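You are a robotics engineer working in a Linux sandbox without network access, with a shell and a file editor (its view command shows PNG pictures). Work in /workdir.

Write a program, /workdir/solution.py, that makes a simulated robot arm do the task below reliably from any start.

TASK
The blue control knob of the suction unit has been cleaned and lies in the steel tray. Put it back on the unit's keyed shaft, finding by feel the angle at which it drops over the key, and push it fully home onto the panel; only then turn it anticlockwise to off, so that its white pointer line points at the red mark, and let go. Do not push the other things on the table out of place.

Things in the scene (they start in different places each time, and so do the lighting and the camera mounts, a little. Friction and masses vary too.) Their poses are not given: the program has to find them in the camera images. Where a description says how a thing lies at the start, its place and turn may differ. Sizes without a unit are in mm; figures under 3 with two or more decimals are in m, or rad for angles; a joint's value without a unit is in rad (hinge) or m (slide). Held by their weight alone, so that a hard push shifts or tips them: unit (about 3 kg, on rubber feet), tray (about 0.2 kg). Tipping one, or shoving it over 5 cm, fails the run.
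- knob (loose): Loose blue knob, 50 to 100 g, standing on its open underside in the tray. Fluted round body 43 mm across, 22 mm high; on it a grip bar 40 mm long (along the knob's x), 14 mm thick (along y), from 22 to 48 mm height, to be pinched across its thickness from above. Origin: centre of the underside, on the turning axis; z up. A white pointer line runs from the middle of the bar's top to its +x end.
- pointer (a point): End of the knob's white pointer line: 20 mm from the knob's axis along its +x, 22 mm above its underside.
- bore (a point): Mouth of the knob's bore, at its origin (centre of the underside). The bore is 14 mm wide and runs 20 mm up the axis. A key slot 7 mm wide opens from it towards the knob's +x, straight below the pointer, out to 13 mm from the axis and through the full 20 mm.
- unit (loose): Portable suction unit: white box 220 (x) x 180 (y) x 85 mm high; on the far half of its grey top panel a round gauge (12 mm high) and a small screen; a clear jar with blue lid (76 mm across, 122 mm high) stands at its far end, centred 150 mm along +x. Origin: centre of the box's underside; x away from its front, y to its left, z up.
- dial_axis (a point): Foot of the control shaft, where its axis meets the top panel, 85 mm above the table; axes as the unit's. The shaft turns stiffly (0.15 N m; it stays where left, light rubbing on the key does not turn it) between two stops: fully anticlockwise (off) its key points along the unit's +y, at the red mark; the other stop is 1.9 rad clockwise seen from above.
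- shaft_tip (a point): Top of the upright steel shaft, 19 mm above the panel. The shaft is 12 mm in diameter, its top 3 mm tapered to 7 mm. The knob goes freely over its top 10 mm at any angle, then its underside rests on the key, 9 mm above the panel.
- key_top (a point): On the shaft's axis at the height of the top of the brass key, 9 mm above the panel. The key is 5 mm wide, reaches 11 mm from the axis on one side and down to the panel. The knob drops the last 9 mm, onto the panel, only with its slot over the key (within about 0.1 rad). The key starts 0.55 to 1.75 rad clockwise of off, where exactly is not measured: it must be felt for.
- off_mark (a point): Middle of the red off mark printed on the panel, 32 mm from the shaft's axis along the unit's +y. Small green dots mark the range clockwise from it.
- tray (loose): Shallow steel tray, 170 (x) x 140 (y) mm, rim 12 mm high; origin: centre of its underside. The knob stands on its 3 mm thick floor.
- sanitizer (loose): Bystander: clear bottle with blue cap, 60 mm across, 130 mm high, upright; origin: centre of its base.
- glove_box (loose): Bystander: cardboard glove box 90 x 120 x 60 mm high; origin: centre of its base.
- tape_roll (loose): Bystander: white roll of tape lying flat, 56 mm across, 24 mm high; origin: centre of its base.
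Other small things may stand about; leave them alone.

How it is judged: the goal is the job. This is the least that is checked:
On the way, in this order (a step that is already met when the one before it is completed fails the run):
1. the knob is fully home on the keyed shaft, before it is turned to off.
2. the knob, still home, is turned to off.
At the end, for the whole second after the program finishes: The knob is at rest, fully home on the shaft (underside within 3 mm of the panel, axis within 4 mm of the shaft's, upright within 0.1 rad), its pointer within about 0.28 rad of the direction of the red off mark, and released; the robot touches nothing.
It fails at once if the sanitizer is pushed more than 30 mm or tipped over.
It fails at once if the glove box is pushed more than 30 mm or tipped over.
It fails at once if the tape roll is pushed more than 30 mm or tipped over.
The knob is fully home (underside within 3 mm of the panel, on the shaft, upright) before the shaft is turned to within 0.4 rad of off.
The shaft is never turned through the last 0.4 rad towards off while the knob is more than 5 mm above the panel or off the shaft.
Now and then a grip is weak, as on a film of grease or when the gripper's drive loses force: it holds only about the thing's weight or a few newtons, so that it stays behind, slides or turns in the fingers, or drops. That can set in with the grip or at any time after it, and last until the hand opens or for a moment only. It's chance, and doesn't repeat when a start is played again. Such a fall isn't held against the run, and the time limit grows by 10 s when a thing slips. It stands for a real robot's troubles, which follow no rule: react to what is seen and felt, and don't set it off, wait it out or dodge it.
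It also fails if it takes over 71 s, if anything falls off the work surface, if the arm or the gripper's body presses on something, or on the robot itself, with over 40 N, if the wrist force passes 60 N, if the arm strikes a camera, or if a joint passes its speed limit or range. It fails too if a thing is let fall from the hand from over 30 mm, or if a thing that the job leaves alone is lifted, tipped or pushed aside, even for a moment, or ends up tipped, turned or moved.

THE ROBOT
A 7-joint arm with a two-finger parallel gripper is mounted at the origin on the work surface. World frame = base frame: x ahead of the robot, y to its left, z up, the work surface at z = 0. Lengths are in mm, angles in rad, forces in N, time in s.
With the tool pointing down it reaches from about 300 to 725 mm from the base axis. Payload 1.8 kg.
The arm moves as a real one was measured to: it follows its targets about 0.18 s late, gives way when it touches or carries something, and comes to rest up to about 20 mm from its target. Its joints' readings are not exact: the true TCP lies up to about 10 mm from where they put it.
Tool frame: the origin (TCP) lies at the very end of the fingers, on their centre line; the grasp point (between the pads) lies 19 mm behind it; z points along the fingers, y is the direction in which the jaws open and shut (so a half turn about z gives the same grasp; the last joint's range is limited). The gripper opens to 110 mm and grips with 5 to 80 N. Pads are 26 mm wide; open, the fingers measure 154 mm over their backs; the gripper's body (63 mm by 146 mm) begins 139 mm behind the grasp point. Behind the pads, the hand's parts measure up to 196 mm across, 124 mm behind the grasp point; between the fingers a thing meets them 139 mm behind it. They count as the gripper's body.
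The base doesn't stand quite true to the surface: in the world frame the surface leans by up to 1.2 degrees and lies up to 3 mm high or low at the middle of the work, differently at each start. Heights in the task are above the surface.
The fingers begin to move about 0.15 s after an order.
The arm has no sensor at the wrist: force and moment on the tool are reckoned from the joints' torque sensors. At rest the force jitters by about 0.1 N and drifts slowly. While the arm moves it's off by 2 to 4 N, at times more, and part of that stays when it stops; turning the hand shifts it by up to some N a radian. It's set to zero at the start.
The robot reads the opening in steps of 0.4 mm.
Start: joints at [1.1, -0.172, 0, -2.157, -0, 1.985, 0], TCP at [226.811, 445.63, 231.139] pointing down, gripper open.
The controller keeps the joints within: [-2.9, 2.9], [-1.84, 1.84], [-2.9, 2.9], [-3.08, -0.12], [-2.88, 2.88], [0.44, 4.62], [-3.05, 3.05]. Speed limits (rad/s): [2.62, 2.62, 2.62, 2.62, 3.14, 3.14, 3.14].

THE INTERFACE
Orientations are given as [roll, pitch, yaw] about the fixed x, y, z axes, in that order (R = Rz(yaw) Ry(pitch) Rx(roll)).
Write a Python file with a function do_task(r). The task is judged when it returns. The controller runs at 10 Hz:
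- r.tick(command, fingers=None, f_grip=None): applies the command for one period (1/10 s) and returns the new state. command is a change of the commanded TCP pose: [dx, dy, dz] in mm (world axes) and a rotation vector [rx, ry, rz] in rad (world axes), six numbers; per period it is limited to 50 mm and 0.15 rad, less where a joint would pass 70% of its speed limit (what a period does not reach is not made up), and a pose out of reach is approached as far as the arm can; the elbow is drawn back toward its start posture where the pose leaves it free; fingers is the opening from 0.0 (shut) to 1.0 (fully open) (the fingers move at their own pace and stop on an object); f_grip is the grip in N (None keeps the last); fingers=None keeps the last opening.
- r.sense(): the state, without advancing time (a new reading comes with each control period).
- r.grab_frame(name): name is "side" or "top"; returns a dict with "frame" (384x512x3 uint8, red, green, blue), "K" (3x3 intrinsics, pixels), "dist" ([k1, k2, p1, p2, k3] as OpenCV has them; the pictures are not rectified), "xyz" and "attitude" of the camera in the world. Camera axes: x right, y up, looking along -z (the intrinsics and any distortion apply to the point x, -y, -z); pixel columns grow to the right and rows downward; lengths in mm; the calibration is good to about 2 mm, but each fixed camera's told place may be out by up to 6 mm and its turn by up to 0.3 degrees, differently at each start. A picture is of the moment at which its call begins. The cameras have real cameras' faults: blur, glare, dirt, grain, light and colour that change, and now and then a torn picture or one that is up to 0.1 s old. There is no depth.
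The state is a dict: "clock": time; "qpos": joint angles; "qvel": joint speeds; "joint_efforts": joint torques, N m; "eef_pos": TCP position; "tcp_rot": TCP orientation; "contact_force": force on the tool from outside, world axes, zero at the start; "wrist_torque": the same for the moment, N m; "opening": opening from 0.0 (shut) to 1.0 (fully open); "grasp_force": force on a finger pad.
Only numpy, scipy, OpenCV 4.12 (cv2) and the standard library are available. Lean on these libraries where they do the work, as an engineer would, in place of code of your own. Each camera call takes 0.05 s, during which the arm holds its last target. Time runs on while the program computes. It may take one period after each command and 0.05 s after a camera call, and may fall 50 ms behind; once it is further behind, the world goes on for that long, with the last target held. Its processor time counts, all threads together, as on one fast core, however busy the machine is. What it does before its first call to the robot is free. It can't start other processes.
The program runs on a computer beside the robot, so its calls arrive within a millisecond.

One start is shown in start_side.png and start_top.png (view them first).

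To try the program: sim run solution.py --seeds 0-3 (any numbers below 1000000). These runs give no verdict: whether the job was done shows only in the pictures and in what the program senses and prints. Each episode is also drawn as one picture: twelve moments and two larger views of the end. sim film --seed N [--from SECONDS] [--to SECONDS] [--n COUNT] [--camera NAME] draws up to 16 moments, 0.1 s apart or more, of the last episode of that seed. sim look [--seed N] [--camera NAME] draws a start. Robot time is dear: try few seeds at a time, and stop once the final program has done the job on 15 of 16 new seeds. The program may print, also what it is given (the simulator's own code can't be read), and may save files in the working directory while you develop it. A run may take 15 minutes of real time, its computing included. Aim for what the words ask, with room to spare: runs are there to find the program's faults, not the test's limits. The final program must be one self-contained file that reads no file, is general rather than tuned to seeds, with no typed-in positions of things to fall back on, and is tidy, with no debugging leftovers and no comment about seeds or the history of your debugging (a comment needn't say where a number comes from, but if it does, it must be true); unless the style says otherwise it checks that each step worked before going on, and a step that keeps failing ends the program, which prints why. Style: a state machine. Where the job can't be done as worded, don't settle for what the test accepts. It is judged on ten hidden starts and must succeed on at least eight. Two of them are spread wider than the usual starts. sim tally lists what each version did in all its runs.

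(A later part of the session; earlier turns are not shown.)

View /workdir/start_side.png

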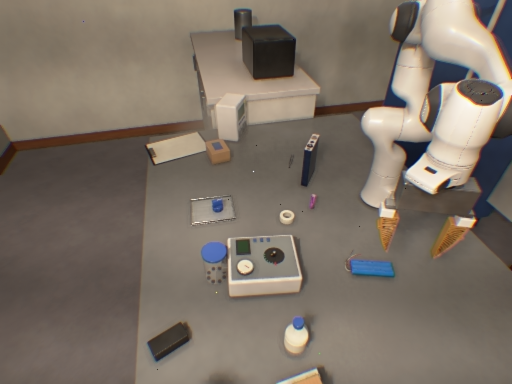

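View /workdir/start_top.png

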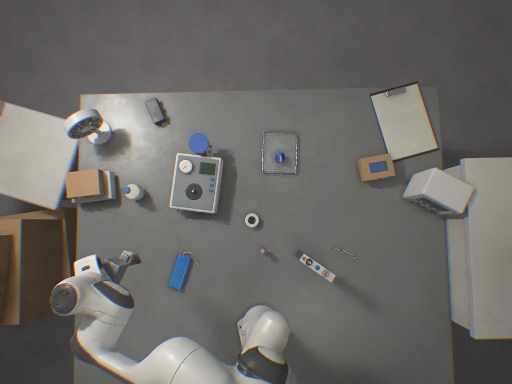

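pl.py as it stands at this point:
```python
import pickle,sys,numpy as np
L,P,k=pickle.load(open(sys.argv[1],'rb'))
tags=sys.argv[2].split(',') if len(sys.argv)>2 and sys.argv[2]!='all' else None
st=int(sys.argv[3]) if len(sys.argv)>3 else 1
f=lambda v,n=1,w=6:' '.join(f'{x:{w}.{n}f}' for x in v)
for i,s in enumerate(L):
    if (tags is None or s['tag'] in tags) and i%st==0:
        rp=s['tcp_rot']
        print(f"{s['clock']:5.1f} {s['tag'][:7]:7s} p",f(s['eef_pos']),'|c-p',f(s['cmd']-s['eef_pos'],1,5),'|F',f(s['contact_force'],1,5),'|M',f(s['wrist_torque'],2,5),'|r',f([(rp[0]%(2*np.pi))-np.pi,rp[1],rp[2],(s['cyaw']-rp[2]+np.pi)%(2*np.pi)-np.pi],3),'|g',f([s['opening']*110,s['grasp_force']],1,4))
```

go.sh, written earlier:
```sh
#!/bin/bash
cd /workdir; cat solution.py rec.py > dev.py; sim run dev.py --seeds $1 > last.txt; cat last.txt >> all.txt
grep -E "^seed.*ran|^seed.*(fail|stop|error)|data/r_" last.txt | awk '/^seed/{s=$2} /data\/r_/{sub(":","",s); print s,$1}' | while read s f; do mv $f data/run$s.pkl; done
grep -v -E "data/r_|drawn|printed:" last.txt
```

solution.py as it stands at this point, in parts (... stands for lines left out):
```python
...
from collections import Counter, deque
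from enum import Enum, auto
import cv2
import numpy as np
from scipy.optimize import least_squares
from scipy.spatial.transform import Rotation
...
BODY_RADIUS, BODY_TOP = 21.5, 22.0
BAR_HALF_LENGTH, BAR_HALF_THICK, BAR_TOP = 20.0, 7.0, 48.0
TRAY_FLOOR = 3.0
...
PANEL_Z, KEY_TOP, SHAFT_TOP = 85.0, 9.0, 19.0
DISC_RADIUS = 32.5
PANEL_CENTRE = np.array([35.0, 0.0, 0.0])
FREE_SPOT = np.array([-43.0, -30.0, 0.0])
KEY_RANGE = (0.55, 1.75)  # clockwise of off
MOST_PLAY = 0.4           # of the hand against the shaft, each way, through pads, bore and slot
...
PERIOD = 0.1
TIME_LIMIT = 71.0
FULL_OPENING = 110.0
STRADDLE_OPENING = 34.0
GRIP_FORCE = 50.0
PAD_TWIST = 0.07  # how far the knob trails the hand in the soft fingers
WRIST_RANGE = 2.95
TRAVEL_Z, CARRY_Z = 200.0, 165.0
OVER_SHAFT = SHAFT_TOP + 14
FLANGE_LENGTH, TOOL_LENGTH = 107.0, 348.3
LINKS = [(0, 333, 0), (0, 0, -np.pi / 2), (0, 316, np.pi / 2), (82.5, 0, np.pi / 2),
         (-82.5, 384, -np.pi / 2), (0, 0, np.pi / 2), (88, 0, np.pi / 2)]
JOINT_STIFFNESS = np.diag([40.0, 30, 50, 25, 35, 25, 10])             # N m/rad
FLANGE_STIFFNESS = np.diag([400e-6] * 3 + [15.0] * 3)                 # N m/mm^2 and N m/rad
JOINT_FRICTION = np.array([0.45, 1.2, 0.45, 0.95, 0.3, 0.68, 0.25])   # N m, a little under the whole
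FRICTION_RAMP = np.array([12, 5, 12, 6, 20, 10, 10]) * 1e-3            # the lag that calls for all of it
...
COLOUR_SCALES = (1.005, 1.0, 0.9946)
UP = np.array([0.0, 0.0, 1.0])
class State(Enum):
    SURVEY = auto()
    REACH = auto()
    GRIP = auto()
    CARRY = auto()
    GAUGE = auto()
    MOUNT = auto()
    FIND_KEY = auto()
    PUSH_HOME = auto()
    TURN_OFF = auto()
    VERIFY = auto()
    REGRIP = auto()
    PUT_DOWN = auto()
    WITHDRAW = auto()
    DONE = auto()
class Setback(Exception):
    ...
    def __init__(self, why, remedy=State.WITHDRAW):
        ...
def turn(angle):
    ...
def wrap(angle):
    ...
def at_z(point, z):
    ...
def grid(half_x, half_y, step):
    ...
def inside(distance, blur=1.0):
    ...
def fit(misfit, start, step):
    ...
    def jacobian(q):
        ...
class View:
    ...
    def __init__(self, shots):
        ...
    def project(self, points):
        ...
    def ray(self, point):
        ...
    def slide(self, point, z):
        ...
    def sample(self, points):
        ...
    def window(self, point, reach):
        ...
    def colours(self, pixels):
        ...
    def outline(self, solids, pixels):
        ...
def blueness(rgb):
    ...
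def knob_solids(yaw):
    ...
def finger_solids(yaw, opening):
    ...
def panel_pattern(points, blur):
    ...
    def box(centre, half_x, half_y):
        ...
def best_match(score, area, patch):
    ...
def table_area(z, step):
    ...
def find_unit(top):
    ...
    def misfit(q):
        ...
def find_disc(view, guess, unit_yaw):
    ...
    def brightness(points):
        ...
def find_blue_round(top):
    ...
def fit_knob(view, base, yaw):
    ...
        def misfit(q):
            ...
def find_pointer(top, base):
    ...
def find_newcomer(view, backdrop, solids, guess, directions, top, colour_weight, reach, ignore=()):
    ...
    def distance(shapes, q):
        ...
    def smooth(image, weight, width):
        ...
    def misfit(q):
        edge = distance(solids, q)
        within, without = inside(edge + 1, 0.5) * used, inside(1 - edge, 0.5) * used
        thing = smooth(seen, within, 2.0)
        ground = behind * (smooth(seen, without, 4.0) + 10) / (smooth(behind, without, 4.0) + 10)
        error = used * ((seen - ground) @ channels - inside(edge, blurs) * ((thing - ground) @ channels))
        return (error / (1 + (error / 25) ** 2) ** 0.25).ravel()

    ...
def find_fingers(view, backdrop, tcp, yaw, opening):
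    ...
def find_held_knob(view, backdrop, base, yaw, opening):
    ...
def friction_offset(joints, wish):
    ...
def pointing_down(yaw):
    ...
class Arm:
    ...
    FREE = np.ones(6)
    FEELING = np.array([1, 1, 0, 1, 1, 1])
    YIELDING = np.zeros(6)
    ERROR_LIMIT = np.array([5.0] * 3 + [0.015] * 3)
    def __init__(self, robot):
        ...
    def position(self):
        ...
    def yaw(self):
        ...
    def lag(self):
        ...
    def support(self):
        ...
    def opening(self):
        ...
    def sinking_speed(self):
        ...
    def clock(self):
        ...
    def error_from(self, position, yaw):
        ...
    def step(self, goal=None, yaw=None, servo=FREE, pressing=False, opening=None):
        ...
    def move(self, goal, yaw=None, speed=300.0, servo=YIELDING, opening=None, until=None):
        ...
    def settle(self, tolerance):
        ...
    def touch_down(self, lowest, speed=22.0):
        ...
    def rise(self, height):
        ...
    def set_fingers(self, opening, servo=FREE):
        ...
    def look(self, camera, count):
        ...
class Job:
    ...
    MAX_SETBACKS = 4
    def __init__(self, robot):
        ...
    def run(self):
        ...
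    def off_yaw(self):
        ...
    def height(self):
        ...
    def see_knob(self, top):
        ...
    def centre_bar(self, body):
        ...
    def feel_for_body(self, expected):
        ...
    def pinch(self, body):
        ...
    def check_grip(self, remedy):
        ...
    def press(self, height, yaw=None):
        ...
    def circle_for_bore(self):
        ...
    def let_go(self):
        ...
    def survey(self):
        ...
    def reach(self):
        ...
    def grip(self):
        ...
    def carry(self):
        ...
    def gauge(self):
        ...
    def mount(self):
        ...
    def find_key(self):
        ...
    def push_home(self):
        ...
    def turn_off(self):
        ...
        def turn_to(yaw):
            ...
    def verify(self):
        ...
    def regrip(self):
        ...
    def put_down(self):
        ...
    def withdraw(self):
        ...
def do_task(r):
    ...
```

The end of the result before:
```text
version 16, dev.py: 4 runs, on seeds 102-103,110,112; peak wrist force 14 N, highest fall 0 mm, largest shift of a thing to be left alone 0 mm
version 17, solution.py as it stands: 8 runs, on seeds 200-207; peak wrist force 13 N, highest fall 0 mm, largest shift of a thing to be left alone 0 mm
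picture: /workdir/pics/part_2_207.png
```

```bash
cd /workdir && ./go.sh 207 | grep -E "fail|ran|pointer"; cat > gg.py <<'E'
import pickle,sys,numpy as np,cv2
import solution as S
ims=[]
for n in sys.argv[1:]:
    L,P,k=pickle.load(open(f'data/run{n}.pkl','rb'))
    bare=S.View([p for p in P if p[1]=='side'][0][2])
    back=bare; err=None
    for tag,cam,shots,st,i in P:
        if cam!='side': continue
        v=S.View(shots); pos=np.array(st['eef_pos']); yaw=st['tcp_rot'][2]; op=st['opening']*110
        if tag=='survey': back=v
        if tag=='reach': err=S.find_fingers(v,back,pos,yaw,op)[0]-pos
        if tag=='gauge':
            g=v.slide(pos+err-22*S.UP,85.)
            b,blue=S.find_held_knob(v,bare,g,yaw,op)
            print(n,'guess->base',(b-g).round(1),'blue %.3f'%blue,'home',(pos+k['side_dial']-b).round(1),'final',k['home'].round(1))
            c=v.project(g+10*S.UP).astype(int); z=8;h=26
            for im in (v.image,bare.image):
                cr=cv2.resize(np.clip(im[c[1]-h:c[1]+h,c[0]-h:c[0]+h,::-1]*1.3,0,255).astype(np.uint8),None,fx=z,fy=z,interpolation=cv2.INTER_CUBIC)
                for s in S.knob_solids(yaw):
                    pts=((v.project(s+b)-c+h+.5)*z).astype(np.int32); cv2.polylines(cr,[cv2.convexHull(pts)],True,(0,255,0),1)
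                ims.append(cr)
cv2.imwrite('z.png',np.hstack(ims[:4]))
E
python3 gg.py 207
```

View /workdir/z.png

```text
     16.6 s  GAUGE failed: the knob is not seen standing on the panel
     38.3 s  MOUNT failed: the bore does not go over the shaft
     54.3 s  GAUGE failed: the knob is not seen standing on the panel
     67.7 s  GAUGE failed: the knob is not seen standing on the panel
207 guess->base [-14.3  21.1   0. ] blue 0.006 home [646.5 218.3 109.2] final [635.2 232.1 110.8]
207 guess->base [-0.7 14.2  0. ] blue 0.025 home [635.2 232.1 110.7] final [635.2 232.1 110.8]
207 guess->base [ 0.1 46.9  0. ] blue 0.009 home [635.7 200.1 110.6] final [635.2 232.1 110.8]
207 guess->base [-0.4 36.6  0. ] blue 0.019 home [635.2 209.9 110.6] final [635.2 232.1 110.8]
```

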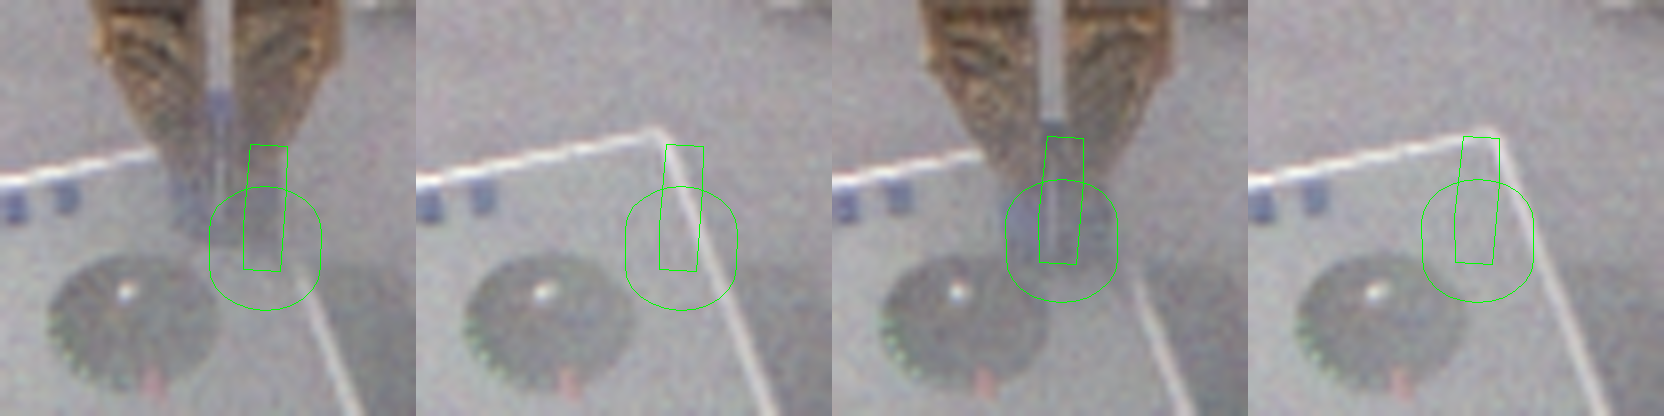

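```bash
cd /workdir && tail -32 last.txt | cut -c1-110; python3 - <<'E'
import pickle,sys,numpy as np,cv2
import solution as S
L,P,k=pickle.load(open(f'data/run207.pkl','rb'))
G=[S.View(p[2]).image for p in P if p[1]=='side' and p[0]=='gauge']
bare=S.View([p for p in P if p[1]=='side'][0][2]).image
f=lambda im:cv2.resize(np.clip(im[150:330,130:330,::-1]*1.3,0,255).astype(np.uint8),None,fx=3,fy=3,interpolation=cv2.INTER_CUBIC)
cv2.imwrite('z.png',np.vstack([np.hstack([f(bare),f(G[0]),f(G[1])]),np.hstack([f(G[2]),f(G[3]),f(128+2*(G[0]-bare))])]))
E
cat an.py; ls data/run*.pkl | wc -l
```

View /workdir/z.png

```text
      5.1 s  GRIP
     10.0 s  CARRY
     14.9 s  GAUGE
     16.6 s  GAUGE failed: the knob is not seen standing on the panel
     16.6 s  WITHDRAW
     19.8 s  SURVEY
     20.4 s  REACH
     22.6 s  GRIP
     27.3 s  CARRY
     28.4 s  GAUGE
     30.0 s  MOUNT
     38.3 s  MOUNT failed: the bore does not go over the shaft
     38.3 s  PUT_DOWN
     41.0 s  WITHDRAW
     43.9 s  SURVEY
     44.5 s  REACH
     46.8 s  GRIP
     51.6 s  CARRY
     52.7 s  GAUGE
     54.3 s  GAUGE failed: the knob is not seen standing on the panel
     54.3 s  WITHDRAW
     57.4 s  SURVEY
     58.0 s  REACH
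     60.3 s  GRIP
     65.1 s  CARRY
     66.1 s  GAUGE
     67.7 s  GAUGE failed: the knob is not seen standing on the panel
     67.7 s  WITHDRAW
     70.7 s  SURVEY
    data/r_422717722.pkl
seed 207 drawn, picture: /workdir/pics/film_129_207.png
1 run
from solution import *
import pickle,sys
np.set_printoptions(precision=1,suppress=True,linewidth=200)
def truth(L):
    S=[s for s in L if s['tag'] in('find_key','turn_off')][4:]
    A=[];b=[]
    for s in S:
        R=Rotation.from_euler('xyz',s['tcp_rot']).as_matrix(); p=s['eef_pos']+R[:,2]*14
        c,n=np.cos(s['tcp_rot'][2]),np.sin(s['tcp_rot'][2])
        A+=[[1,0,-c,n],[0,1,-n,-c]]; b+=list(p[:2])
    A=np.array(A+[[0,0,0,5]]);b=np.array(b+[0]); x=np.linalg.lstsq(A,b)[0]
    return x,np.std(A@x-b)
if __name__=='__main__':
  for f in sys.argv[1:]:
    L,P,k=pickle.load(open(f'data/run{f}.pkl','rb'))
    x,sd=truth(L); g=[p for p in P if p[0]=='gauge'][-1][3]; y=g['tcp_rot'][2]
    print(f,'e',x[2:],'sd %.1f'%sd,'home err',k['home0'][:2]-(x[:2]-turn(y)[:2,:2]@x[2:]),'pick yaw %.2f'%[s for s in L if s['tag']=='grip'][-1]['tcp_rot'][2])
    for tag in('grip','mount'):
        q=np.array([s['qpos'] for s in L if s['tag']==tag])[8:]; d=np.diff(q,3,axis=0)/8
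        print('    osc',tag,np.median(abs(d),0)*1e4)
41
```

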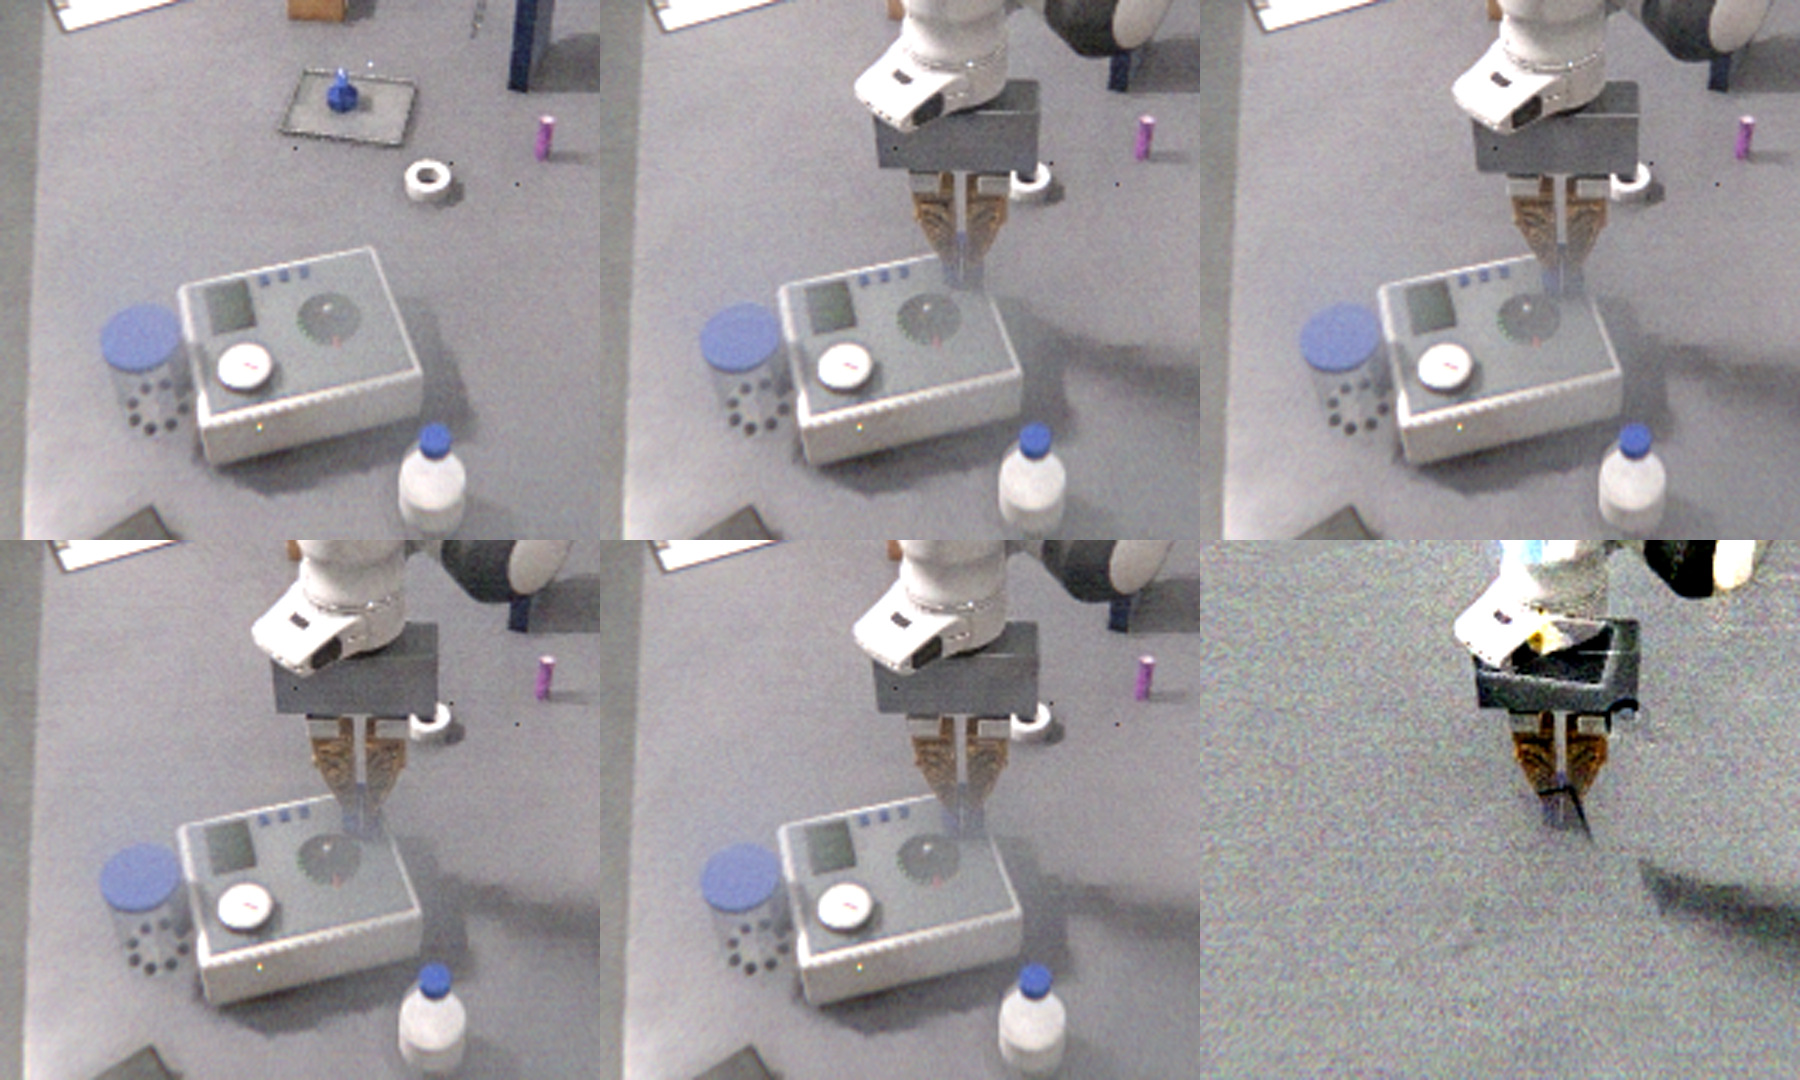

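```bash
cd /workdir && cp solution.py prev17.py && python3 - <<'E'
exec(open('ed.py').read())
rep('''        ground = behind * (smooth(seen, without, 4.0) + 10) / (smooth(behind, without, 4.0) + 10)
''','''        plain = smooth(seen, without, 4.0)
        ground = behind * (plain + 10) / (smooth(behind, without, 4.0) + 10)
        # Under glare, a shadow can wipe out the backdrop's bright details altogether.
        highlight = np.maximum((ground - plain).mean(-1, keepdims=True) - 4, 0)
        ground = ground - np.clip((ground - seen).mean(-1, keepdims=True), 0, highlight)
''')
done()
E
cat > ge.py <<'E'
import pickle,sys,glob,re,numpy as np,importlib
from an import truth
mods=[importlib.import_module(m) for m in sys.argv[1:]]
np.set_printoptions(precision=1,suppress=True,linewidth=200)
E={m:[] for m in mods}
for f in sorted(glob.glob('data/run*.pkl'),key=lambda f:int(re.findall(r'\d+',f)[0])):
    L,P,k=pickle.load(open(f,'rb'))
    G=[p for p in P if p[0]=='gauge']
    if not G or 'side_dial' not in k: continue
    ok=sum(s['tag']=='turn_off' for s in L)>10 and not any(s['tag']=='regrip' and s['clock']>G[-1][3]['clock'] for s in L)
    if ok:
        t0=G[-1][3]['clock']; x,sd=truth([s for s in L if s['clock']>t0]); G=G[-1:]
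    elif '207' not in f: continue
    for g in G:
        out=f[8:-4]
        for S in mods:
            bare=S.View([p for p in P if p[1]=='side'][0][2])
            back=S.View([p for p in P if p[1]=='side' and p[0]=='survey' and p[4]<=g[4]][-1][2])
            r=[p for p in P if p[0]=='reach' and p[4]<=g[4]][-1]; st=r[3]; pos=np.array(st['eef_pos'])
            seen,cl=S.find_fingers(S.View(r[2]),back,pos,st['tcp_rot'][2],st['opening']*110); err=seen-pos
            st=g[3]; pos=np.array(st['eef_pos']); y=st['tcp_rot'][2]; v=S.View(g[2])
            gs=v.slide(pos+err-22*S.UP,85.); b,blue=S.find_held_knob(v,bare,gs,y,st['opening']*110)
            home=(pos+k['side_dial']-b)[:2]
            e=home-(x[:2]-S.turn(y)[:2,:2]@x[2:]) if ok else home
            if ok: E[S].append(e)
            out+=f' | err {err} {cl:.2f} shift {(b-gs)[:2]} e {e} blue {blue:.3f}'
        print(out)
for S in mods: e=np.array(E[S]); print(S.__name__,e.mean(0),e.std(0),np.linalg.norm(e,axis=1).max())
E
python3 ge.py prev17 solution
```

```text
0 | err [-8.2  6.3 -7.6] 0.67 shift [-2.5 -9.7] e [-0.7  2.3] blue 0.247 | err [-8.2  6.3 -7.6] 0.68 shift [-1.8 -9.9] e [-1.4  2.4] blue 0.243
1 | err [-5.8  1.7  0.8] 0.46 shift [0.9 9.2] e [-1.1  1. ] blue 0.380 | err [-5.8  1.5  0.9] 0.47 shift [0.9 9.4] e [-1.   1.1] blue 0.380
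2 | err [ 2.1  6.6 -8.4] 0.71 shift [-1.  -2.3] e [-2.   2.4] blue 0.292 | err [ 2.1  6.7 -8.4] 0.72 shift [-1.  -2.4] e [-2.   2.5] blue 0.292
3 | err [-6.7  4.7 -4. ] 0.72 shift [1.8 6.7] e [-1.4  0.9] blue 0.387 | err [-6.9  4.5 -3.7] 0.70 shift [2.3 7.1] e [-1.6  1.1] blue 0.384
4 | err [-4.5  6.4 -8. ] 0.50 shift [ 0.9 -5.5] e [-2.8  0.5] blue 0.229 | err [-4.6  6.3 -7.8] 0.50 shift [ 1.1 -5.4] e [-2.9  0.6] blue 0.229
5 | err [-6.2  3.2 -1.9] 0.54 shift [2.7 4. ] e [-1.8  3.5] blue 0.298 | err [-6.2  3.2 -1.9] 0.54 shift [2.6 3.9] e [-1.7  3.7] blue 0.298
6 | err [-4.5  5.5 -6.8] 0.84 shift [-5.4 -6.7] e [-1.4 -0.2] blue 0.146 | err [-4.5  5.5 -6.8] 0.83 shift [-5.2 -7.3] e [-1.6  0.5] blue 0.146
7 | err [-5.6  3.5 -2.2] 0.54 shift [1.9 1.5] e [-2.3  1. ] blue 0.329 | err [-5.6  3.4 -2.1] 0.53 shift [2.4 1.3] e [-2.7  1.4] blue 0.327
8 | err [-7.4  1.8 -1.2] 0.79 shift [-0.1  4. ] e [-2.1  0.6] blue 0.165 | err [-7.4  1.8 -1.2] 0.78 shift [-0.2  3.8] e [-2.   0.8] blue 0.165
9 | err [-4.2  8.5 -7.2] 0.58 shift [ 6.3 17.9] e [-1.3  1.3] blue 0.307 | err [-4.2  8.4 -7.1] 0.57 shift [ 6.2 18. ] e [-1.3  1.3] blue 0.307
10 | err [ -6.5  10.5 -11.6] 0.58 shift [ -7.4 -14.5] e [-1.6  1.2] blue 0.149 | err [ -6.5  10.4 -11.5] 0.58 shift [ -7.3 -14.9] e [-1.7  1.9] blue 0.149
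11 | err [ 1.   1.9 -3.1] 0.57 shift [-3.1 -5.2] e [-2.9  0.7] blue 0.232 | err [ 0.8  1.8 -2.9] 0.53 shift [-2.7 -5.5] e [-3.   1.2] blue 0.234
12 | err [-5.4  4.3 -2.1] 0.68 shift [3.2 3. ] e [-2.2 -0.3] blue 0.237 | err [-5.3  4.3 -2. ] 0.68 shift [3.8 3.3] e [-2.8 -0.5] blue 0.226
13 | err [-9.8  2.7 -2. ] 0.63 shift [1.1 1.6] e [-1.   1.9] blue 0.364 | err [-9.8  2.7 -2. ] 0.63 shift [1.5 1.2] e [-1.3  2.3] blue 0.367
14 | err [-4.   2.2 -0.6] 0.56 shift [2.2 5. ] e [-2.2 -0.2] blue 0.270 | err [-4.2  2.  -0.4] 0.55 shift [2.4 4.9] e [-2.2  0.2] blue 0.273
15 | err [-10.7   8.5  -8.8] 0.78 shift [ 1.8 -2. ] e [-2.1 -0.4] blue 0.293 | err [-10.7   8.5  -8.8] 0.78 shift [ 2.6 -3.3] e [-3.   0.9] blue 0.294
16 | err [-3.5 -4.4  4.7] 0.73 shift [ 2.8 13.2] e [-1.4  0.3] blue 0.296 | err [-3.5 -4.4  4.7] 0.73 shift [ 2.6 13. ] e [-1.3  0.5] blue 0.296
17 | err [-4.5  3.6 -4.7] 0.68 shift [-5.9 -7.2] e [-0.7  0.6] blue 0.244 | err [-4.6  3.6 -4.7] 0.68 shift [-6.2 -7.7] e [-0.5  1.2] blue 0.243
18 | err [-6.3  8.4 -6.3] 0.58 shift [0.7 2.6] e [-3.3  0.6] blue 0.273 | err [-6.3  8.3 -6.2] 0.57 shift [0.7 2.3] e [-3.2  1.1] blue 0.277
19 | err [-0.7  2.8 -1.8] 0.74 shift [-0.3  3.2] e [-2.6 -3.7] blue 0.179 | err [-0.7  2.8 -1.8] 0.73 shift [-0.5  2.7] e [-2.5 -3.2] blue 0.179
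20 | err [-1.4  2.6 -2.7] 0.77 shift [4.4 5.4] e [-0.9 -0.8] blue 0.311 | err [-1.4  2.6 -2.7] 0.77 shift [4.1 4.6] e [-0.5  0. ] blue 0.313
102 | err [-3.   0.2  0.2] 0.79 shift [-3.9 -5.7] e [-0.3  1.7] blue 0.183 | err [-3.   0.2  0.2] 0.79 shift [-4.5 -7.5] e [0.3 3.6] blue 0.179
103 | err [-11.3   6.7  -2.1] 0.64 shift [3.7 6.4] e [-2.4 -1.8] blue 0.233 | err [-11.3   6.7  -2.1] 0.62 shift [3.4 6. ] e [-2.2 -1.4] blue 0.233
104 | err [-11.1   2.9  -2.4] 0.76 shift [-5.  -6.1] e [-0.1  3.1] blue 0.223 | err [-11.1   2.9  -2.4] 0.76 shift [-5.3 -6.7] e [0.3 3.7] blue 0.221
105 | err [-9.5  4.3 -3.9] 0.59 shift [-1.3 -5. ] e [0.3 3.3] blue 0.272 | err [-9.4  4.1 -3.7] 0.60 shift [-1.4 -5.3] e [0.3 4. ] blue 0.260
106 | err [-4.3  6.  -4.6] 0.66 shift [ 0.4 -3.9] e [-2.   0.7] blue 0.313 | err [-4.3  6.  -4.6] 0.67 shift [ 0.2 -4.4] e [-1.8  1.1] blue 0.313
107 | err [-5.   5.2 -4.2] 0.76 shift [-2.3 -3.6] e [-1.4  0.9] blue 0.222 | err [-5.   5.2 -4.2] 0.79 shift [-2.5 -4.2] e [-1.2  1.6] blue 0.217
108 | err [ -1.7   7.  -10.3] 0.81 shift [-4.2 -8.4] e [-1.2  0.3] blue 0.296 | err [ -1.7   7.  -10.2] 0.81 shift [-4.  -9.3] e [-1.3  1.3] blue 0.289
109 | err [-7.5  6.5 -9.6] 0.68 shift [1.5 6. ] e [-1.8  0.9] blue 0.280 | err [-7.7  6.4 -9.3] 0.68 shift [1.4 6.1] e [-1.4  1.6] blue 0.274
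110 | err [-2.6 -1.3  2.8] 0.81 shift [2.9 2.2] e [-1.8 -1. ] blue 0.364 | err [-2.6 -1.3  2.8] 0.80 shift [2.9 2.1] e [-1.8 -0.8] blue 0.364
111 | err [ 2.6  2.7 -4.7] 0.60 shift [-3.2 -2.2] e [-1.9 -0.7] blue 0.159 | err [ 2.   2.4 -4.2] 0.58 shift [-2.5 -1.6] e [-1.8 -0.5] blue 0.159
112 | err [-8.6  1.7 -1. ] 0.48 shift [3.7 2. ] e [-1.5  0.1] blue 0.355 | err [-8.6  1.7 -1. ] 0.48 shift [3.7 1.9] e [-1.5  0.2] blue 0.356
113 | err [-0.1  3.6 -4.6] 0.65 shift [-0.7  4.2] e [-1.   0.2] blue 0.331 | err [-0.1  3.6 -4.6] 0.64 shift [-0.7  3.9] e [-0.9  0.5] blue 0.333
114 | err [-6.4  4.  -1.7] 0.71 shift [1.3 8.6] e [-2.1 -1.9] blue 0.449 | err [-6.4  4.  -1.7] 0.71 shift [1.3 8.4] e [-2.1 -1.8] blue 0.449
124 | err [-12.    6.8  -5. ] 0.78 shift [1.6 4.9] e [-2.4 -2.1] blue 0.153 | err [-12.1   6.8  -5. ] 0.79 shift [1.3 3.7] e [-2.  -0.8] blue 0.151
134 | err [-6.8  4.7 -3. ] 0.76 shift [1.5 6.4] e [-3.8 -4.1] blue 0.093 | err [-6.8  4.6 -3. ] 0.77 shift [1.  5.1] e [-3.4 -2.8] blue 0.093
143 | err [-2.7  2.  -2. ] 0.79 shift [-4.  -2.3] e [-1.6 -0.4] blue 0.104 | err [-2.7  2.  -2. ] 0.80 shift [-4.  -2.4] e [-1.6 -0.4] blue 0.104
207 | err [ -2.    7.9 -10.3] 0.70 shift [-14.3  21.1] e [646.5 218.3] blue 0.006 | err [ -2.    7.8 -10.2] 0.70 shift [-2.5  5.8] e [634.8 233.7] blue 0.011
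207 | err [-3.1  6.3 -5.4] 0.70 shift [-0.7 14.2] e [635.2 232.1] blue 0.025 | err [-3.1  6.1 -5.2] 0.67 shift [ 0.1 12.3] e [634.4 234.4] blue 0.025
207 | err [-4.3  6.  -4.7] 0.65 shift [ 0.1 46.9] e [635.7 200.1] blue 0.009 | err [-4.3  6.  -4.7] 0.63 shift [ 1.  13.3] e [634.8 233.8] blue 0.026
207 | err [-3.3  6.2 -5.2] 0.64 shift [-0.4 36.6] e [635.2 209.9] blue 0.019 | err [-3.3  6.2 -5.1] 0.62 shift [ 0.1 13.4] e [634.6 233.1] blue 0.028
prev17 [-1.7  0.3] [0.8 1.6] 5.609095172120826
solution [-1.7  0.8] [0.9 1.6] 4.346359236864578
```

```bash
cd /workdir && python3 pl.py data/run207.pkl gauge,mount 3 | awk '$1>28 && $1<39' | cut -c1-125; python3 - <<'E'
import pickle,sys,numpy as np,cv2
import solution as S
L,P,k=pickle.load(open(f'data/run207.pkl','rb'))
print({a:np.round(b,1) for a,b in k.items()})
bare=S.View([p for p in P if p[1]=='side'][0][2]); top=S.View([p for p in P if p[1]=='top'][0][2])
ims=[]
a=np.linspace(0,6.28,40); ring=np.c_[np.cos(a),np.sin(a),0*a]*32.5
def crop(v,pt,curves,z=10,h=26):
    c=v.project(pt).astype(int)
    cr=cv2.resize(np.clip((v.image[c[1]-h:c[1]+h,c[0]-h:c[0]+h,::-1]-50)*2,0,255).astype(np.uint8),None,fx=z,fy=z,interpolation=cv2.INTER_CUBIC)
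    for s in curves:
        pts=((v.project(s)-c+h+.5)*z).astype(np.int32); cv2.polylines(cr,[cv2.convexHull(pts)],True,(0,255,0),1)
    return cr
ims.append(crop(bare,k['side_dial'],[ring+k['side_dial']]))
tops=[S.View(p[2]) for p in P if p[1]=='top']; G=[p for p in P if p[0]=='gauge']
for t,g in zip(tops[1:],[G[0],None,G[2],G[3]]):
    J=S.Job.__new__(S.Job); J.dial=k['dial']; J.unit_yaw=k['unit_yaw']
    b,y=J.see_knob(t)
    print('top knob',b.round(1),y, 'home by top',None if g is None else (np.array(g[3]['eef_pos'])+k['dial']-b).round(1))
ims.append(crop(tops[1],k['dial'],[ring+k['dial']]))
g=G[1]; v=S.View(g[2]); b=np.array(g[3]['eef_pos'])+k['side_dial']-[634.4,234.4,0]; b[2]=85
ims.append(crop(v,b,[s+b for s in S.knob_solids(g[3]['tcp_rot'][2])]))
cv2.imwrite('z.png',np.hstack(ims))
E
```

View /workdir/z.png

```text
 28.5 gauge   p  593.0  210.9  128.8 |c-p  -0.3   0.5   0.0 |F  -1.0  -1.1  -2.0 |M -0.15 -0.03  0.05 |r  0.004 -0.002  1.268
 28.8 gauge   p  592.8  211.3  126.7 |c-p  -0.1   0.0  -4.5 |F  -1.3  -0.8  -1.9 |M -0.11  0.04  0.01 |r  0.003 -0.003  1.268
 29.1 gauge   p  592.3  211.4  119.3 |c-p   0.3   0.0  -3.7 |F  -0.8   0.2  -1.9 |M -0.00 -0.02 -0.05 |r  0.003 -0.002  1.269
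 29.4 gauge   p  592.8  211.4  112.3 |c-p  -0.2  -0.0  -3.3 |F  -0.5  -0.1  -0.6 |M -0.07  0.06 -0.02 |r  0.002 -0.002  1.270
 29.7 gauge   p  593.2  211.6  110.7 |c-p  -0.6  -0.3  -3.0 |F  -2.4   0.1   4.4 |M -0.16  0.58 -0.08 |r  0.001 -0.002  1.271
 30.4 mount   p  593.5  211.8  111.3 |c-p  -0.8  -0.4  10.0 |F  -1.0   0.6  -1.1 |M -0.00  0.11 -0.08 |r -0.000 -0.003  1.271
 30.7 mount   p  594.1  212.3  127.5 |c-p  -1.5  -1.0  14.0 |F  -0.7   0.1  -1.7 |M  0.00 -0.01 -0.04 |r  0.000 -0.003  1.271
 31.0 mount   p  594.7  212.6  145.2 |c-p   0.1  -0.2  -1.4 |F  -0.6  -0.2  -1.4 |M -0.04 -0.05 -0.00 |r -0.005 -0.007  1.271
 31.3 mount   p  598.7  214.9  144.4 |c-p  15.2   6.8  -0.7 |F  -1.3  -0.6  -1.6 |M -0.10  0.10 -0.02 |r -0.002 -0.005  1.273
 31.6 mount   p  619.3  225.3  145.3 |c-p  13.8   5.7  -1.5 |F   0.5  -1.0  -2.7 |M -0.07 -0.23  0.09 |r -0.002 -0.006  1.275
 31.9 mount   p  634.8  232.4  142.2 |c-p   0.4  -0.3   1.5 |F   0.4  -0.9  -0.6 |M -0.19 -0.04  0.08 |r -0.001 -0.005  1.272
 32.2 mount   p  637.4  233.6  142.4 |c-p  -2.1  -1.5  -0.4 |F  -1.1  -2.1  -2.1 |M -0.25  0.02  0.13 |r -0.000 -0.003  1.268
 32.5 mount   p  635.1  232.5  139.6 |c-p   0.1  -0.4  -3.0 |F  -0.7  -0.9  -1.8 |M -0.12  0.01  0.04 |r  0.003  0.001  1.268
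 32.8 mount   p  634.5  232.2  134.5 |c-p   0.8  -0.1  -3.4 |F   0.2  -1.1  -0.6 |M -0.17 -0.04  0.09 |r  0.002  0.000  1.268
 33.1 mount   p  634.5  232.1  129.9 |c-p   0.7   0.0  -4.1 |F  -1.3  -1.5   4.0 |M -0.30  0.44  0.06 |r  0.001  0.000  1.268
 33.4 mount   p  635.0  232.2  129.8 |c-p   0.2  -0.2  -9.4 |F  -1.6  -1.4   3.7 |M -0.26  0.47  0.06 |r -0.000 -0.001  1.268
 33.7 mount   p  635.3  232.3  129.7 |c-p  -0.0   1.7  -4.0 |F  -2.0  -1.4   4.9 |M -0.26  0.56  0.06 |r -0.001 -0.001  1.268
 34.0 mount   p  635.2  232.4  129.7 |c-p  -3.0  -1.0  -4.0 |F  -1.7  -1.9   5.5 |M -0.40  0.51  0.07 |r -0.001 -0.001  1.269
 34.3 mount   p  635.3  232.4  129.9 |c-p  -0.4  -4.2  -4.1 |F  -1.1  -1.6   3.8 |M -0.33  0.35  0.07 |r -0.001 -0.001  1.269
 34.6 mount   p  635.3  232.2  129.9 |c-p   3.6  -2.7  -4.2 |F  -0.8  -0.7   2.6 |M  0.05  0.24  0.09 |r -0.001 -0.001  1.269
 34.9 mount   p  635.5  231.8  130.0 |c-p   4.5   1.7  -4.2 |F  -0.8  -0.2   3.0 |M  0.08  0.26  0.05 |r -0.002 -0.001  1.268
 35.2 mount   p  641.3  233.9  130.1 |c-p  -3.6   3.1  -4.4 |F  -1.4  -2.1   1.9 |M -0.28  0.31  0.11 |r -0.007 -0.005  1.268
 35.5 mount   p  642.4  235.5  130.1 |c-p  -8.8   2.3  -4.3 |F   0.5  -1.9   1.9 |M -0.38 -0.16  0.07 |r -0.008 -0.005  1.270
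 35.8 mount   p  641.0  238.0  129.9 |c-p -11.0  -2.3  -4.2 |F   1.1  -1.0   2.8 |M -0.18 -0.39  0.06 |r -0.009 -0.004  1.269
 36.1 mount   p  635.2  236.1  129.5 |c-p  -6.7  -4.3  -3.8 |F   0.6   0.2   1.2 |M  0.11 -0.29  0.00 |r -0.003  0.000  1.269
 36.4 mount   p  626.2  232.1  130.2 |c-p   3.4  -4.3  -4.5 |F  -0.2  -0.6  -0.1 |M  0.01 -0.16  0.05 |r  0.003  0.005  1.268
 36.7 mount   p  626.3  227.6  130.1 |c-p   6.5  -2.6  -4.4 |F  -0.9   0.7   0.5 |M  0.37  0.00 -0.01 |r  0.004  0.006  1.262
 37.0 mount   p  628.3  222.9  129.9 |c-p   8.6   1.5  -4.1 |F   0.1  -0.3  -0.2 |M  0.15 -0.09  0.06 |r  0.003  0.005  1.260
 37.3 mount   p  636.6  224.1  130.1 |c-p   4.2   2.0  -4.3 |F  -2.3  -1.4   0.6 |M -0.15  0.28  0.03 |r -0.003  0.000  1.263
 37.6 mount   p  643.1  225.8  127.7 |c-p   0.1   3.7  -2.0 |F   1.0  -2.2   0.7 |M -0.51 -0.29  0.08 |r -0.007 -0.002  1.262
 37.9 mount   p  643.8  225.8  127.6 |c-p  -0.0   7.9  -1.9 |F  -0.9  -3.1   0.4 |M -0.85  0.31  0.10 |r -0.006 -0.002  1.262
 38.2 mount   p  644.3  226.6  127.6 |c-p  -2.0  11.0  -1.8 |F  -1.2  -5.5   1.9 |M -1.75  0.52  0.18 |r -0.000  0.008  1.266
{'dial': array([621. , 247.1,  85. ]), 'unit_yaw': np.float64(0.0), 'knob': array([581.1, 215.1,  85. ]), 'knob_yaw': np.float64(1.3), 'side_dial': array([631.7, 253.9,  85. ]), 'side_knob': array([591.8, 222. ,  85. ]), 'side_error': array([-3.3,  6.2, -5.2]), 'spot': array([593.2, 211.7, 110.8]), 'home': array([635.2, 232.1, 110.8]), 'home0': array([635.2, 232.1, 110.8])}
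top knob [576.4 199.5  85. ] 1.29397696328796 home by top [636.7 252.2 109.2]
top knob [581.6 216.   85. ] 1.3340244313535803 home by top None
top knob [581.1 215.1  85. ] 1.318202017222488 home by top [634.  244.6 110.6]
top knob [579.8 214.3  85. ] 1.3102306430210915 home by top [634.  244.9 110.6]
```

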